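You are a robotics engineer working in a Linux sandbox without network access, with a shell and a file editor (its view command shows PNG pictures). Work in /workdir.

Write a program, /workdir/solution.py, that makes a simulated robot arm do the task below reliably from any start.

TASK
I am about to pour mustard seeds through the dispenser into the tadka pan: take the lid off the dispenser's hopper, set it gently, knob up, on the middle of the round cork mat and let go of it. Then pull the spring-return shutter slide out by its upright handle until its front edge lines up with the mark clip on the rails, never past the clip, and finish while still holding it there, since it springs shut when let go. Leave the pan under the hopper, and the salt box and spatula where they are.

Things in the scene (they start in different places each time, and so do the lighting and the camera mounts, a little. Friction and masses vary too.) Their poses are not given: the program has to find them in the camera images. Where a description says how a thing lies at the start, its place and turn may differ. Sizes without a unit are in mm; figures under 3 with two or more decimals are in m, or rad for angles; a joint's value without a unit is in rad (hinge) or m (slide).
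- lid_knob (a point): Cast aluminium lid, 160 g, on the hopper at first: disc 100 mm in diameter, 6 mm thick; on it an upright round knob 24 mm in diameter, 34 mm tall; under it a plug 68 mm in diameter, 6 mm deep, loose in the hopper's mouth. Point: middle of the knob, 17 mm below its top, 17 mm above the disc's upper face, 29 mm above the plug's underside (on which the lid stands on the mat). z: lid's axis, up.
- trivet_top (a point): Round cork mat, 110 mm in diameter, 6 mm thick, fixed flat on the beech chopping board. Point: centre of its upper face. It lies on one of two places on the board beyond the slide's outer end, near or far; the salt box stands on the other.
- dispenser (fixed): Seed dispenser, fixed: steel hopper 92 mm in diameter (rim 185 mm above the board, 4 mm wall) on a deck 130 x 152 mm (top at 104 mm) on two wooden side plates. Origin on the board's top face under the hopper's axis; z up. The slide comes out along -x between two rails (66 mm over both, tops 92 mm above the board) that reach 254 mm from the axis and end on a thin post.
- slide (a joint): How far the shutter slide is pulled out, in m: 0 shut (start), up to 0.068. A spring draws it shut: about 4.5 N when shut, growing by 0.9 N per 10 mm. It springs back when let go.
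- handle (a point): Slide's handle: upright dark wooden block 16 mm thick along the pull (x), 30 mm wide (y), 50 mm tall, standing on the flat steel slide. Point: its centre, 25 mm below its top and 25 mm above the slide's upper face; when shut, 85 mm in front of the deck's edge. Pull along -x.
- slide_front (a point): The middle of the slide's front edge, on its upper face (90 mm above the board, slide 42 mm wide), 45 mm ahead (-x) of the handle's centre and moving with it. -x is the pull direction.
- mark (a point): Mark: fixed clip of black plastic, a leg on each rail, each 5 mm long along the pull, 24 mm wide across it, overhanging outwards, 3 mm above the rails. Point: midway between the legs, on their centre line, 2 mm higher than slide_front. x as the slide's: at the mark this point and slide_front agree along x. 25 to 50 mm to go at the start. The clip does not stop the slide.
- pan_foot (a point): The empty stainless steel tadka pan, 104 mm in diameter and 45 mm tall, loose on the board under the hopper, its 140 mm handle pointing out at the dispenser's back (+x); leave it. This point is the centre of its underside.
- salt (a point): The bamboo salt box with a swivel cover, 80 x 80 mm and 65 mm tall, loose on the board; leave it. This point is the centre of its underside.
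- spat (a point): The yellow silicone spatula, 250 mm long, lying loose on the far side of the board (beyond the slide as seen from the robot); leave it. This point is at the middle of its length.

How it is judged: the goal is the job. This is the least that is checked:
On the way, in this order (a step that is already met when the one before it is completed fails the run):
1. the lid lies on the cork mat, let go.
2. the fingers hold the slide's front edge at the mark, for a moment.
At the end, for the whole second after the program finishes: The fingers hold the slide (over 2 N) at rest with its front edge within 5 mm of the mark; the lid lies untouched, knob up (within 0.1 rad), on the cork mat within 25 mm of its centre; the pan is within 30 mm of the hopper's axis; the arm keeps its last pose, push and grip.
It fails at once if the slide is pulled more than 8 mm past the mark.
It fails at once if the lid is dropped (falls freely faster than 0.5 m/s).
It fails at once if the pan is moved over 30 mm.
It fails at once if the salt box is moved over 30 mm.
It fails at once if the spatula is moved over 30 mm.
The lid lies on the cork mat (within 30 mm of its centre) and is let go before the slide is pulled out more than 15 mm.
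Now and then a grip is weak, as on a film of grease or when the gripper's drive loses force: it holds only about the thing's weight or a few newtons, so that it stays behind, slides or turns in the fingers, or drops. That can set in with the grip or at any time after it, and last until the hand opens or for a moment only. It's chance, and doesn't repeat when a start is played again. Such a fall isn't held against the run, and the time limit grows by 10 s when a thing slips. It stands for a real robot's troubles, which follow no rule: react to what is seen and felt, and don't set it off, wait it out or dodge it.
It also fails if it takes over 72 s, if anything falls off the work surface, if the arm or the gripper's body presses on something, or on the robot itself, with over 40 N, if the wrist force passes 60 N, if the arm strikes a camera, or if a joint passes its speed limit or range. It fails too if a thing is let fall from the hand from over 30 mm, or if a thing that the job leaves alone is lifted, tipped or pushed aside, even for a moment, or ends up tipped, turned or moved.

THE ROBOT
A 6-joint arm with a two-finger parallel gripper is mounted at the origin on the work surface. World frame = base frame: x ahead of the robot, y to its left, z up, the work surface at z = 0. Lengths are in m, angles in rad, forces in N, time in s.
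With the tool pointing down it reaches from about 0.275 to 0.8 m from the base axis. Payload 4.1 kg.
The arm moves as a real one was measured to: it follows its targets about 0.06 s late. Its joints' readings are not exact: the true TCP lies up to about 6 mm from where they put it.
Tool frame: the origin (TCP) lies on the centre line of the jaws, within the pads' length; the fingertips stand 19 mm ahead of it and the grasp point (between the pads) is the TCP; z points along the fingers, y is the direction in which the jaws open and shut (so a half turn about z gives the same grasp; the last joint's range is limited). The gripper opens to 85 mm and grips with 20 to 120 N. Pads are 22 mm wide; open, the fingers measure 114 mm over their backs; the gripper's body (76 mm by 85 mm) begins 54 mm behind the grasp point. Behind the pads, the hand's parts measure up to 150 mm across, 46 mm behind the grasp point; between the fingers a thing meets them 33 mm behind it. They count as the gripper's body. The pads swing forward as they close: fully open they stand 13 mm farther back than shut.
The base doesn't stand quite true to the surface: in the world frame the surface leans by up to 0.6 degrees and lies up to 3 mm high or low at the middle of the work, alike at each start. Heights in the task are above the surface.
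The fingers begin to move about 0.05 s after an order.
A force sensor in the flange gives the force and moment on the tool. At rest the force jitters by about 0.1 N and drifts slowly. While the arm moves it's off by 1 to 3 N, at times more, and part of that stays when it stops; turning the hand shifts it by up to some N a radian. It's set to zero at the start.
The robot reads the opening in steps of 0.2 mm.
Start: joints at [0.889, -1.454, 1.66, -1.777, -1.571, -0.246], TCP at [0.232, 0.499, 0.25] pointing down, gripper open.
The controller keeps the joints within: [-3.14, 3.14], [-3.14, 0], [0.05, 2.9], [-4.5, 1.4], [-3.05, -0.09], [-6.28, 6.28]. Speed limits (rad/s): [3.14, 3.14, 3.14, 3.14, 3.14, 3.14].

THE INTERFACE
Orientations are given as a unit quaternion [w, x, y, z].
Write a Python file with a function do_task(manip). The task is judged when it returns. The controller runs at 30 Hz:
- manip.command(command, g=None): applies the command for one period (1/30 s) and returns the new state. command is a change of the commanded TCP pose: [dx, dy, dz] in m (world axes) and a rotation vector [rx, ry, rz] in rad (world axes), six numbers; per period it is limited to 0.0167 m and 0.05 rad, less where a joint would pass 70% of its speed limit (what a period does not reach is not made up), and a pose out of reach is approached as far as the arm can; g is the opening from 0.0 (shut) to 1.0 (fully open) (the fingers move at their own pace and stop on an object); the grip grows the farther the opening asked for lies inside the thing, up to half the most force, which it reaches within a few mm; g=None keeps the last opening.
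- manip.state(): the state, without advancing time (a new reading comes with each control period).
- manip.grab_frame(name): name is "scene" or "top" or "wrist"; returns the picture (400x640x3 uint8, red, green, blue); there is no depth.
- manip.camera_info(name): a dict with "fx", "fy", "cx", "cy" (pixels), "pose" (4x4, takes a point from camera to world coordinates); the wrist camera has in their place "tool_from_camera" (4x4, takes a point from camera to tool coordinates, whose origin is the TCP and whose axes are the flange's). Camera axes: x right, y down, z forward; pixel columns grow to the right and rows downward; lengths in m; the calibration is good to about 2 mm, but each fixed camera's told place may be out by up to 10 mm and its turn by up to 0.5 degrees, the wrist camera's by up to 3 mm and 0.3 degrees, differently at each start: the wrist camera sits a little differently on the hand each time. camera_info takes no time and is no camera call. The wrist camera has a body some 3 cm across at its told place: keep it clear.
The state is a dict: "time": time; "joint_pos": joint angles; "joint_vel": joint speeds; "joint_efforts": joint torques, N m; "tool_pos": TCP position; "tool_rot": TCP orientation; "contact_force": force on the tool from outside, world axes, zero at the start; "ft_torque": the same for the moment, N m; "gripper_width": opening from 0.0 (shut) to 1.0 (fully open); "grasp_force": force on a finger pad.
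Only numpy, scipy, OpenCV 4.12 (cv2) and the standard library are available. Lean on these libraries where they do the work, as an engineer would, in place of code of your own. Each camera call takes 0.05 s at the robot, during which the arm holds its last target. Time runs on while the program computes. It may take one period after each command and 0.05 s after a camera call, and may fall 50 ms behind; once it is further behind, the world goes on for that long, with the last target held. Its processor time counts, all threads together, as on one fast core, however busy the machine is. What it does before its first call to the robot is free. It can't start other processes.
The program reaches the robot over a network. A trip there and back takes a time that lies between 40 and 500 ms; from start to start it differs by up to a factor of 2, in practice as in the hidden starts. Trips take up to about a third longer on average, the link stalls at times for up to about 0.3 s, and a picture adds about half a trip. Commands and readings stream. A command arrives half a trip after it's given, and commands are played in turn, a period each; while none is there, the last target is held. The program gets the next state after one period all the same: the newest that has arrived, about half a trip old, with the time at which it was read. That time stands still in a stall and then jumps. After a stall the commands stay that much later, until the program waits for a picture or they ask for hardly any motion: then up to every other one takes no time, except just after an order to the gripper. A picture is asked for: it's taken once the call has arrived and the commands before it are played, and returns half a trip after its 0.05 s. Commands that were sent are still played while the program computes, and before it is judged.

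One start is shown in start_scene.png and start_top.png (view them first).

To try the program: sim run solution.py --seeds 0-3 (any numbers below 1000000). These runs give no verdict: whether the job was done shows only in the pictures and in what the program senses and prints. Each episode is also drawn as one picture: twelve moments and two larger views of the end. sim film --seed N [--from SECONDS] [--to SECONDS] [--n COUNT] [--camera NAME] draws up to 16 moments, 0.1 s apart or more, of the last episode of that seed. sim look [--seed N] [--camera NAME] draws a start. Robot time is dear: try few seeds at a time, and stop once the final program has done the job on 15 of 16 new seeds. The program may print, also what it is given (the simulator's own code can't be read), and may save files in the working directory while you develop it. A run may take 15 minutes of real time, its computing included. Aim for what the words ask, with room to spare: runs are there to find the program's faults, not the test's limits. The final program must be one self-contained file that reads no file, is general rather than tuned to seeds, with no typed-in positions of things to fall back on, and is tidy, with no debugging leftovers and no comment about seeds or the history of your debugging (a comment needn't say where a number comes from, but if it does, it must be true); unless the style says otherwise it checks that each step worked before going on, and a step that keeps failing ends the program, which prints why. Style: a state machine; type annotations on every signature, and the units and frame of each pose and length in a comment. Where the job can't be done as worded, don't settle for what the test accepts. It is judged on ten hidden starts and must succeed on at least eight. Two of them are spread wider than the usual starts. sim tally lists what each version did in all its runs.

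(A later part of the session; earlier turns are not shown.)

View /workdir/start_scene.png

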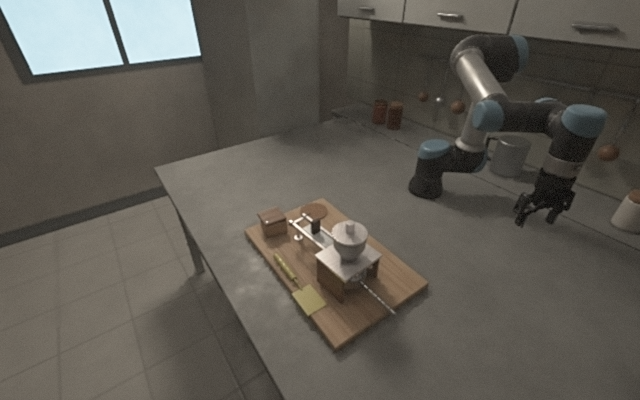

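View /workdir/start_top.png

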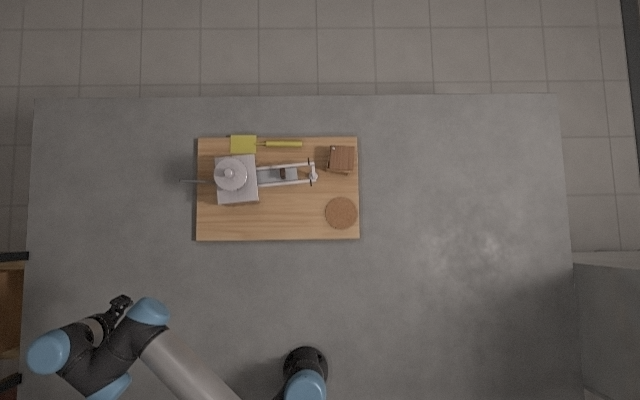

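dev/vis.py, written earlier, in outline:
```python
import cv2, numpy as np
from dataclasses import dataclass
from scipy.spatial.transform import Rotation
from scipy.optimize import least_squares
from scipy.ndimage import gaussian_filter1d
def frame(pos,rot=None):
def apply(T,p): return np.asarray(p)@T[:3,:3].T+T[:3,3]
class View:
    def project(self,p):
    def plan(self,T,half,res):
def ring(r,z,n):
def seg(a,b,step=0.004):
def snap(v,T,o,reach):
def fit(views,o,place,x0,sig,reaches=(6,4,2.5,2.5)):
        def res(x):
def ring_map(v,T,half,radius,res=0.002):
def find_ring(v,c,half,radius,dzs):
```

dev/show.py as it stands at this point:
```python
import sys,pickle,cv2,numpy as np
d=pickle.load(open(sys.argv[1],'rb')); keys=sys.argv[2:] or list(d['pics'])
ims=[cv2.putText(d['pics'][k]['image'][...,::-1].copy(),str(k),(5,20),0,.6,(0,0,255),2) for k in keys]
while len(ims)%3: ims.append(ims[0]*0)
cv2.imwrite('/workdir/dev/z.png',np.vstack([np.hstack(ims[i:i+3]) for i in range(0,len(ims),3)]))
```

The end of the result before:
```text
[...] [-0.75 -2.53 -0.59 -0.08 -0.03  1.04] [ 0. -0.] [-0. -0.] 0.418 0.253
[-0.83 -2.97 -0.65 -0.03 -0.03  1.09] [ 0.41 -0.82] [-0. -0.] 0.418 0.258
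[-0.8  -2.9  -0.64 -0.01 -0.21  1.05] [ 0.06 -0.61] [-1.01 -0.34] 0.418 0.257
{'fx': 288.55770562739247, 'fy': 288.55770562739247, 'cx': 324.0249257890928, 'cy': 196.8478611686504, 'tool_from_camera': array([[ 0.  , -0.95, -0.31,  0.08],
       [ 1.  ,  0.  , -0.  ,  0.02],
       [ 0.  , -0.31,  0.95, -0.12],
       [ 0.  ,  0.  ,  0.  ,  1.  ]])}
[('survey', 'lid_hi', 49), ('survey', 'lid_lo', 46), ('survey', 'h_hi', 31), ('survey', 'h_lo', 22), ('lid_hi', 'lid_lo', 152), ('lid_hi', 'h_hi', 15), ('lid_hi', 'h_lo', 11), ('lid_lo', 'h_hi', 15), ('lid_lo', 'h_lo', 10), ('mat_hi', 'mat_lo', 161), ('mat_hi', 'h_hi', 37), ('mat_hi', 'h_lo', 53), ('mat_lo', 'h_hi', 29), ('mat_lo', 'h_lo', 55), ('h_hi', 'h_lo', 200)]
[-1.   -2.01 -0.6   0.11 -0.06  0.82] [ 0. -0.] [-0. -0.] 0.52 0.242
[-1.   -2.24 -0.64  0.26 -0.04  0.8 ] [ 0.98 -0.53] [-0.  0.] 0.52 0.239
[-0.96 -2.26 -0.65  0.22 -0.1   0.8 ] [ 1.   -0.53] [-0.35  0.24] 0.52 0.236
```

```bash
cd /workdir; cat > dev/t_fing.py <<'E'
import sys,time,pickle,itertools; sys.path.insert(0,'/workdir/dev')
from vis import *
out=[]
for i in range(3):
    D=pickle.load(open(f'/workdir/dev/data/p1_{i}.pkl','rb')); d=D['pics']; TC=D['info']['wrist']['tool_from_camera']
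    print(np.round(TC[:3,3]*1e3,1),d['mat_hi']['state']['gripper_width'],d['h_hi']['state']['gripper_width'])
    v=View(d['mat_hi']['image'],d['mat_hi']['K'],TC)
    o=np.concatenate([seg([.011,y,.006],[-.011,y,.006],.002) for y in(-.0425,.0425)]+[seg([x,y,.006],[x,y,-.031],.002) for y in(-.0425,.0425) for x in (-.011,.011)],1)
    im=draw(v,np.eye(4),o,f=5); out.append(np.uint8((im[1180:1750,600:2300]/255.)**.6*255))
cv2.imwrite('/workdir/dev/z.png',np.vstack(out))
E
python3 dev/t_fing.py
```

View /workdir/dev/z.png

```text
[  77.6   17.3 -123.9] 1.0001405152224825 0.549695550351288
[  77.6   17.3 -123.9] 1.0001405152224825 0.549695550351288
[  77.6   17.3 -123.9] 1.0001405152224825 0.549695550351288
```

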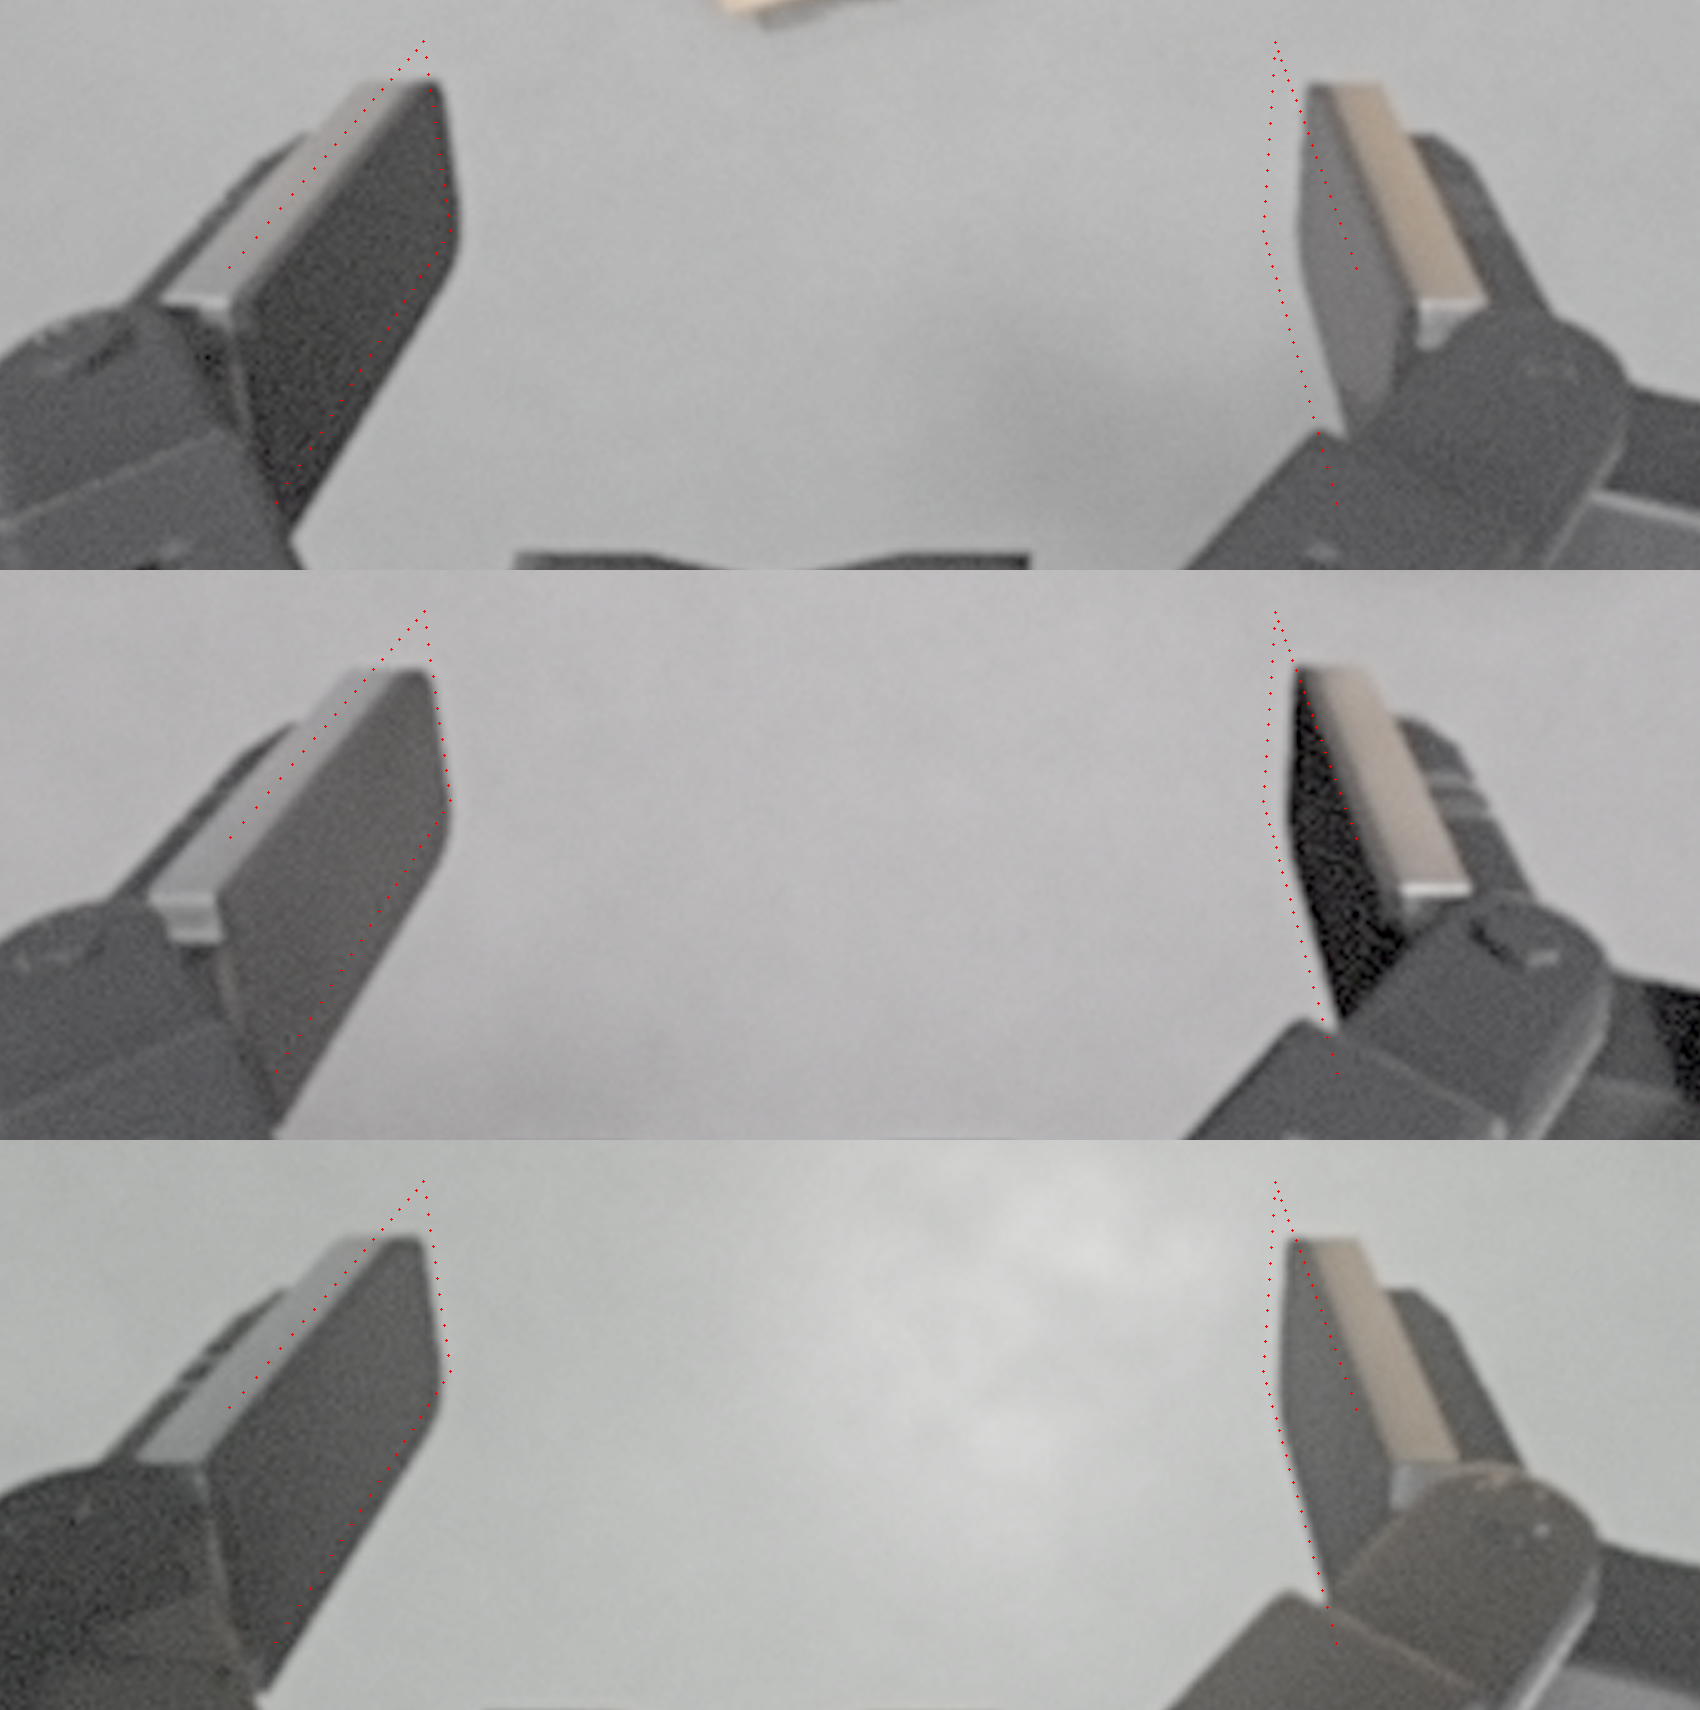

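```bash
cd /workdir; cat > dev/p2.py <<'E'
LID=np.concatenate([ring(.0497,0,90),ring(.0117,.034,24)],1); MAT=ring(.055,0,90)
DISP=np.concatenate([seg([-.07,y,.092],[-.25,y,.092]) for y in (-.033,.033)]+[seg([-.065,-.072,.104],[-.065,.072,.104])]+[seg([-.06,y,.104],[.06,y,.104]) for y in (-.076,.076)]+[seg([-.195,-.018,.09],[-.195,.018,.09],.002)]+[seg([-.254,y-.003,.092],[-.254,y+.003,.092],.002) for y in (-.028,.028)],1)
PADS=np.concatenate([seg([.009,y,.006],[-.008,y,.006],.001) for y in(-.0425,.0425)]+[seg([-.011,y,.002],[-.011,y,-.015],.001) for y in(-.0425,.0425)]+[seg([.011,y*.0435,.006],[.011,y*.0485,.006],.0005) for y in(-1,1)],1)
def do_task(m):
    np.set_printoptions(precision=2,suppress=True)
    a=Arm(m); v=a.look('top','top'); r=coarse(View0(v.image,v.K,v.pose)); print(r)
    v=a.look('start'); TC=a.info['wrist']['tool_from_camera']
    x,sup,e=fit([View(v.image,v.K,TC)],PADS,frame,[-.003,.001,-.002],np.ones(3)*.005,(8,5,3,2.5)); print('pads',x*1e3,sup,e)
    a.info['wrist']['tool_from_camera']=frame(-x)@TC
    yaw=r['yaw']; d=np.array([np.cos(yaw),np.sin(yaw)]); ax=r['axis']
    def rep(t,n=12,g=None):
        st=a.hold(n,g); print(t,'dp',(st['tool_pos']-a.p)*1e3,'F',st['contact_force'],'w',round(st['gripper_width']*85,1),'g',round(st['grasp_force'],1)); return st
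    a.move([*a.p[:2],.31])
    a.move([*(r['mat']-.078*d),.31],yaw,g=.6); a.move([*(r['mat']-.078*d),.22]); vm=a.look('mat')
    a.move([*(r['mat']-.078*d),.31])
    a.move([*(ax-.078*d),.31],yaw); v1=a.look('lid1')
    s,c=find_ring(v1,[*ax,.21],.04,.05,np.arange(-.02,.021,.008)); x,sup,e=fit([v1],LID,frame,c,np.ones(3)*.02); print(x*1e3,sup)
    a.move(x+[0,0,.08]); v2=a.look('lid2'); x2,sup,e=fit([v2],LID,frame,x,np.ones(3)*.02); print(x2*1e3,sup)
    x,sup,e=fit([v1,v2],LID,frame,x,np.ones(3)*.02); print(x*1e3,sup)
    s,c=find_ring(vm,[*r['mat'],x[2]-.185],.04,.055,[0]); mat,sup,e=fit([vm],MAT,frame,c,np.ones(3)*.02); print('mat',c*1e3,mat*1e3,sup)
    # touch knob top with shut fingers
    rep('shut',25,0.); a.move(x+[0,0,.034+.019+.005],v=.05); f0=rep('pre')['contact_force']
    for i in range(14):
        a.move(a.p-[0,0,.0007]); st=rep(f'touch {(a.p[2]-x[2]-.053)*1e3:.1f}',9)
        if st['contact_force'][2]-f0[2]>6: break
    a.move(x+[0,0,.065]); rep('open',20,.6)
    a.move(x+[0,0,.025],v=.08); a.look('pregrip')
    for w in (26,23.5,23,22,21,19,0): rep(f'ask {w}',14,w/85)
    a.look('grip'); a.move(a.p+[0,0,.02],v=.06); a.look('lift')
    zt=x[2]+.025-.173
    a.move([*mat[:2],a.p[2]]); a.move([*mat[:2],zt+.04]); a.look('hover'); a.move([*mat[:2],zt+.007],v=.06); f0=rep('pre')['contact_force']
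    for i in range(16):
        a.move(a.p-[0,0,.001]); st=rep(f'set {(a.p[2]-zt)*1e3:.1f}',9)
        if st['contact_force'][2]-f0[2]>8: break
    a.look('down'); rep('open',20,.6); a.move(a.p+[0,0,.07]); a.look('placed')
    a.move([*a.p[:2],.25]); a.move([*(ax-0.15*d),.25],yaw-np.pi/2,g=0.55); v=a.look('h_hi')
    pl=lambda x: frame(x[:3],Rotation.from_euler('z',x[3]))
    q,sup,e=fit([v],DISP,pl,[*(x-[0,0,.191]),yaw],np.array([.02,.02,.02,.1]),(10,6,4,2.5,2.5)); print(q*1e3,sup)
    T=pl(q); a.move(apply(T,[-.154,0,.175]),q[3]-np.pi/2); v=a.look('h_lo')
    q,sup,e=fit([v],DISP,pl,q,np.array([.02,.02,.02,.1]),(4,2.5,2.5)); print(q*1e3,sup); T=pl(q)
    a.move(apply(T,[-.154,0,.12]),v=.08); a.look('h_pre'); rep('close',25,0.); a.look('h_grip')
    for k in range(4):
        a.move(a.p-T[:3,0]*.005,v=.03); rep('pull',4); a.look(f'pull{k}')
    for dd in (T[:3,1]*.0007,-T[:3,1]*.0014,T[:3,1]*.0007,T[:3,2]*.0007,-T[:3,2]*.0007):
        a.move(a.p+dd); rep('side')
    a.save('p2')
E
(sed 's/class View:/class View0:/' dev/base.py; cat dev/vis.py dev/arm0.py dev/p2.py) > dev/run.py; sim run dev/run.py --seeds 16; python3 dev/show.py dev/data/p2_0.pkl start mat lid1 lid2 pregrip lift hover down placed h_hi h_lo h_pre h_grip pull1 pull3
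```

View /workdir/dev/z.png

```text
seed 16: ran (46.27 s, 0.14 s of it while the program computed)
  peaks (forces smoothed over 0.04 s; joint_speed as a share of its limit): {'wrist_N': 16.06, 'joint_speed': 0.54}
  printed:
    top 0.39 [ 0.   -0.    0.01] [ 0.09 -0.07 -0.18]
    {'axis': array([0.62, 0.23]), 'yaw': np.float64(1.361356816555577), 's': 1.4288854598999023, 'mat': array([ 0.52, -0.12]), 's2': 0.6434553265571594, 's3': np.float32(0.53682756), 'rect': array([0.56, 0.37])}
    start 0.97 [0.02 0.   0.03] [ 0.05 -0.04 -0.02]
    pads [-3.77  1.22 -4.47] 0.66 0.3371399802230556
    mat 7.2 [ 0.01 -0.03  0.01] [ 0.77 -0.36  0.21]
    lid1 10.54 [0.   0.   0.03] [ 0.45  0.05 -0.13]
    [623.24 249.82 208.57] 0.7403846153846154
    lid2 11.6 [ 0.01 -0.   -0.01] [ 0.85 -0.07 -0.15]
    [623.95 248.5  208.92] 0.7719298245614035
    [623.18 249.32 209.43] 0.6227272727272727
    mat [ 522.7  -108.29   24.43] [ 522.16 -108.09   35.64] 0.7111111111111111
    shut dp [ 0.03 -0.02  0.02] F [ 0.58 -0.1  -0.04] w 0.0 g 0.0
    pre dp [0.01 0.   0.04] F [ 1.24 -0.04  0.57] w 0.0 g 0.0
    touch 4.3 dp [ 0.06 -0.    0.38] F [ 0.41 -0.15  3.68] w 0.0 g 1.6
    touch 3.6 dp [0.16 0.03 0.96] F [-0.47 -0.42  8.88] w 0.0 g 4.2
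    open dp [ 0.   -0.01  0.01] F [0.62 0.17 0.08] w 50.9 g 0.0
    pregrip 16.84 [ 0.01 -0.01  0.02] [ 0.71 -0.17  0.29]
    ask 26 dp [ 0.   -0.    0.02] F [ 0.44 -0.21  0.25] w 26.0 g 0.0
    ask 23.5 dp [0.01 0.01 0.06] F [ 0.64 -0.23  0.68] w 23.7 g 6.6
    ask 23 dp [0.04 0.01 0.11] F [ 0.37 -0.1   1.2 ] w 23.4 g 16.9
    ask 22 dp [0.04 0.   0.19] F [ 0.24 -0.13  1.62] w 22.9 g 39.3
    ask 21 dp [0.07 0.01 0.22] F [ 0.16 -0.06  2.13] w 22.4 g 58.6
    ask 19 dp [0.05 0.   0.22] F [0.18 0.07 2.05] w 22.4 g 58.6
    ask 0 dp [0.03 0.03 0.21] F [ 0.33 -0.32  2.2 ] w 22.4 g 58.6
    grip 20.58 [0.06 0.   0.25] [ 0.27 -0.16  2.34]
    lift 21.63 [-0.04 -0.03 -0.18] [ 0.73  0.09 -1.74]
    hover 25.38 [-0.08  0.04 -0.12] [ 0.55 -0.24 -1.09]
    pre dp [-0.09  0.02 -0.12] F [ 0.52  0.31 -1.63] w 22.4 g 58.8
    set 6.0 dp [-0.08  0.03 -0.12] F [ 0.57 -0.11 -1.39] w 22.4 g 58.8
    set 5.0 dp [-0.09  0.04 -0.13] F [ 0.7  -0.05 -1.3 ] w 22.4 g 58.8
    set 4.0 dp [-0.08  0.03 -0.14] F [ 0.95 -0.34 -1.42] w 22.4 g 58.8
    set 3.0 dp [-0.1   0.06 -0.14] F [ 0.56 -0.36 -1.54] w 22.4 g 58.8
    set 2.0 dp [-0.05  0.03 -0.07] F [ 0.43  0.32 -0.65] w 22.4 g 58.9
    set 1.0 dp [ 0.34 -0.15  0.73] F [-3.26  1.83 13.48] w 22.4 g 60.3
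    down 29.63 [ 0.33 -0.14  0.74] [-3.11  1.4  13.41]
    open dp [ 0.01 -0.02  0.03] F [ 0.4  -0.12  0.41] w 50.9 g 0.0
    placed 31.27 [ 0.01 -0.01  0.03] [ 0.56 -0.02  0.17]
    h_hi 34.6 [-0.   -0.   -0.04] [-3.57  2.39  0.13]
    [ 620.5   247.99   17.84 1408.54] 0.7633928571428571
    h_lo 35.55 [-0.01  0.   -0.02] [-3.69  1.83  0.36]
    [ 621.15  248.37   18.51 1407.45] 0.7361111111111112
    h_pre 37.26 [ 0.01 -0.01  0.04] [-3.74  2.25  0.29]
    close dp [0.09 0.38 0.26] F [-3.02  6.33  3.11] w 15.3 g 60.1
    h_grip 38.56 [0.1  0.38 0.28] [-3.23  6.58  3.07]
    pull dp [0.1  0.52 0.27] F [-3.09  7.78  2.96] w 15.3 g 60.0
    pull0 39.47 [0.09 0.45 0.27] [-3.16  7.25  3.01]
    pull dp [0.13 0.87 0.29] F [-3.48  8.31  3.18] w 15.3 g 60.0
    pull1 40.38 [0.07 0.47 0.29] [-3.35  8.2   3.33]
    pull dp [0.11 0.82 0.33] F [-4.05  8.59  4.15] w 15.3 g 60.0
    pull2 41.27 [0.05 0.56 0.32] [-4.22  8.68  4.05]
    pull dp [0.12 1.08 0.33] F [-4.52  9.44  4.09] w 15.3 g 60.1
    pull3 42.16 [0.03 0.61 0.33] [-4.6   9.29  4.43]
    side dp [0.48 0.45 0.36] F [3.71 8.14 0.5 ] w 15.3 g 59.7
    side dp [-0.42  0.82  0.31] F [-13.17  10.25   8.23] w 15.3 g 60.9
    side dp [-0.    0.67  0.31] F [-4.75  9.34  4.32] w 15.3 g 60.2
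    side dp [-0.07  0.59 -0.22] F [-0.95  8.61 -3.6 ] w 15.3 g 59.2
    side dp [0.01 0.61 0.33] F [-5.17  9.09  4.51] w 15.3 g 60.4
seed 16 drawn, picture: /workdir/pics/film_5_16.png
1 run
```

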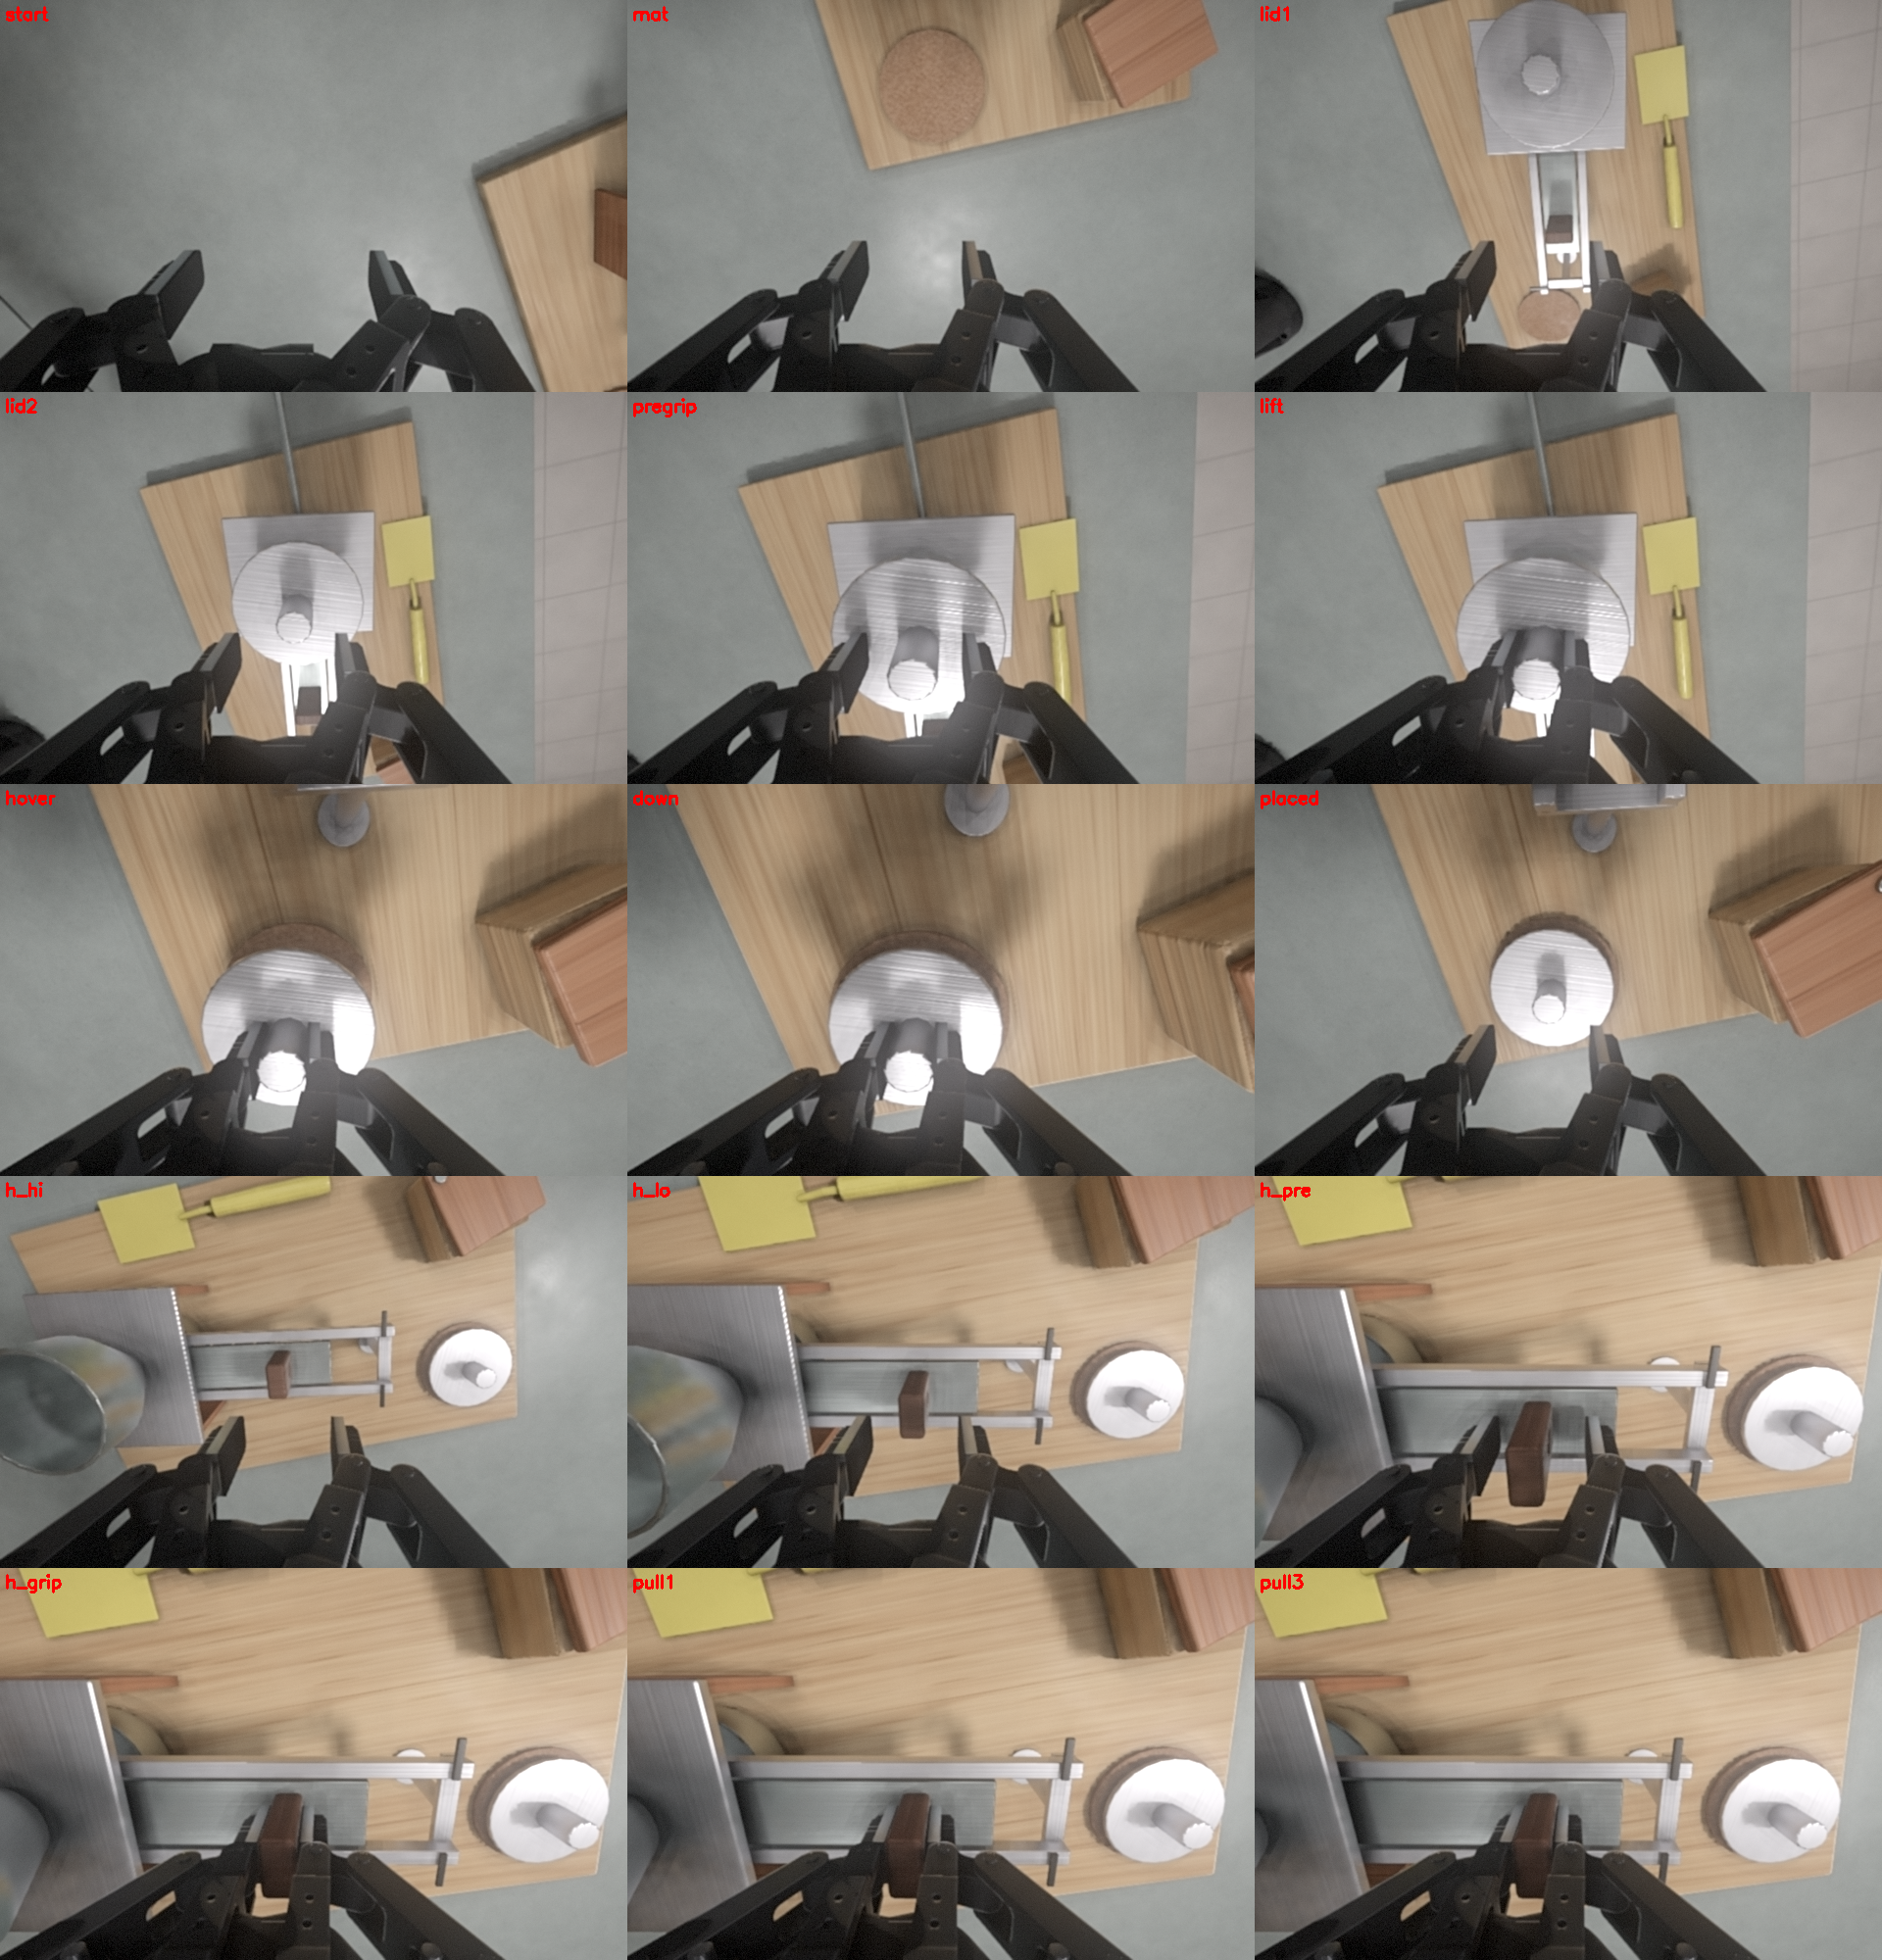

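```bash
cd /workdir; cat > dev/t2.py <<'E'
import sys,time,pickle,itertools; sys.path.insert(0,'/workdir/dev')
from vis import *
np.set_printoptions(precision=2,suppress=True,linewidth=150)
exec(open('/workdir/dev/p2.py').read().split('def do_task')[0])
for i in range(3):
    D=pickle.load(open(f'/workdir/dev/data/p1_{i}.pkl','rb')); d=D['pics']; TC=D['info']['wrist']['tool_from_camera']
    for k in ('survey','lid_hi','mat_hi','mat_lo'):
        x,sup,e=fit([View(d[k]['image'],d[k]['K'],TC)],PADS,frame,[-.003,.001,-.004],np.ones(3)*.005,(8,5,3,2.5)); print(i,k,x*1e3,round(sup,2))
d=pickle.load(open(f'/workdir/dev/data/p2_0.pkl','rb'))['pics']; V={k:View(p['image'],p['K'],p['pose']) for k,p in d.items()}
for k in ('placed','h_hi','h_lo'):
    x,s,e=fit([V[k]],LID,frame,[.523,-.108,.038],np.ones(3)*.02); m,s2,e=fit([V[k]],ring(.0565,0,90),frame,[.524,-.104,x[2]-.013],np.array([.02,.02,.0001]),(4,3,2.5)); print(k,x*1e3,s,m*1e3,s2)
T=frame([.62115,.24837,.01851],Rotation.from_euler('z',1.40745))
out=[]
for k in ('h_hi','h_lo','h_pre','h_grip','pull0','pull1','pull2','pull3'):
    v=V[k]; res=.00025
    def strip(z,ys):
        xs=np.arange(-.27,-.05,res); P=np.stack(np.broadcast_arrays(xs[None],ys[:,None],z),-1)
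        return xs,cv2.remap(v.image,v.project(apply(T,P)).astype(np.float32),None,cv2.INTER_CUBIC)
    xs,im=strip(.09,np.arange(-.018,0,.001)); g=np.linalg.norm(gaussian_filter1d(np.sqrt(im.astype(float)).mean(0),2,axis=0,order=1),axis=1)
    tx=apply(np.linalg.inv(T),d[k]['state']['tool_pos'])[0]; ex=-.195 if k in('h_hi','h_lo','h_pre') else tx-.045
    e=xs[np.argmax(g*(abs(xs-ex)<.004))]
    ms=[]
    for ys in (np.arange(-.045,-.035,.001),np.arange(-.031,-.023,.001),np.arange(.035,.045,.001)):
        xs,im=strip(.095,ys); g=gaussian_filter1d(np.sqrt(im.astype(float)).mean(2),2,axis=1,order=1).mean(0)
        sc=np.minimum(-np.roll(g,10),np.roll(g,-10))*(xs<-.21)*(xs>-.25); j=np.argmax(sc); ms+=[xs[j-18+np.argmin(g[j-18:j])]*1e3,xs[j+np.argmax(g[j:j+18])]*1e3]
    print(k,'edge',round(e*1e3,2),'edge-tcp',round((e-tx)*1e3,2),'mark',np.array(ms))
    if k in('h_lo','pull3'):
        xs,im=strip(.092,np.arange(-.055,.055,res)); im=im[...,::-1].copy()
        for x in(-.254,-.195,-.065): cv2.line(im,(int((x+.27)/res),0),(int((x+.27)/res),440),(0,0,255))
        for y in(-.033,-.021,.021,.033): cv2.line(im,(300,int((y+.055)/res)),(400,int((y+.055)/res)),(0,0,255))
        out.append(im)
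cv2.imwrite('/workdir/dev/z.png',cv2.resize(np.vstack(out),None,fx=1.6,fy=1.6))
E
python3 dev/t2.py
```

View /workdir/dev/z.png

```text
0 survey [-2.46  2.95 -3.8 ] 0.8
0 lid_hi [-2.66  2.77 -3.43] 0.61
0 mat_hi [-2.42  3.01 -3.95] 0.76
0 mat_lo [-2.49  2.95 -3.81] 0.8
1 survey [-1.46  1.71 -3.7 ] 0.86
1 lid_hi [-3.74  1.75 -4.28] 0.61
1 mat_hi [-3.69  1.76 -4.33] 0.57
1 mat_lo [-3.7   1.73 -4.3 ] 0.57
2 survey [-3.77  1.1  -4.37] 0.73
2 lid_hi [-3.96  0.99 -4.11] 0.8
2 mat_hi [-3.77  1.17 -4.47] 0.67
2 mat_lo [-3.75  1.17 -4.48] 0.67
placed [ 521.49 -107.96   37.7 ] 0.8859649122807017 [ 522.5  -103.06   24.71] 0.43333333333333335
h_hi [ 524.68 -109.4    39.14] 0.8245614035087719 [ 526.12 -104.43   26.14] 0.5222222222222223
h_lo [ 525.04 -109.59   39.24] 0.8421052631578947 [ 526.8  -103.9    26.24] 0.4888888888888889
h_hi edge -195.75 edge-tcp -28.62 mark [-246.5  -242.5  -246.75 -242.25 -246.75 -242.75]
h_lo edge -196.0 edge-tcp -41.53 mark [-247.25 -242.25 -247.25 -242.25 -247.25 -242.75]
h_pre edge -196.0 edge-tcp -42.0 mark [-247.75 -242.25 -247.5  -240.5  -247.5  -242.75]
h_grip edge -198.75 edge-tcp -45.14 mark [-247.75 -242.5  -247.5  -242.5  -247.5  -242.75]
pull0 edge -203.5 edge-tcp -44.96 mark [-247.75 -242.5  -247.5  -240.75 -247.5  -242.75]
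pull1 edge -208.5 edge-tcp -44.98 mark [-247.75 -242.5  -247.5  -241.75 -247.5  -243.  ]
pull2 edge -213.5 edge-tcp -45.07 mark [-247.5  -242.25 -247.25 -242.25 -247.5  -242.75]
pull3 edge -218.5 edge-tcp -45.11 mark [-247.5  -242.25 -247.25 -242.25 -247.25 -242.75]
```

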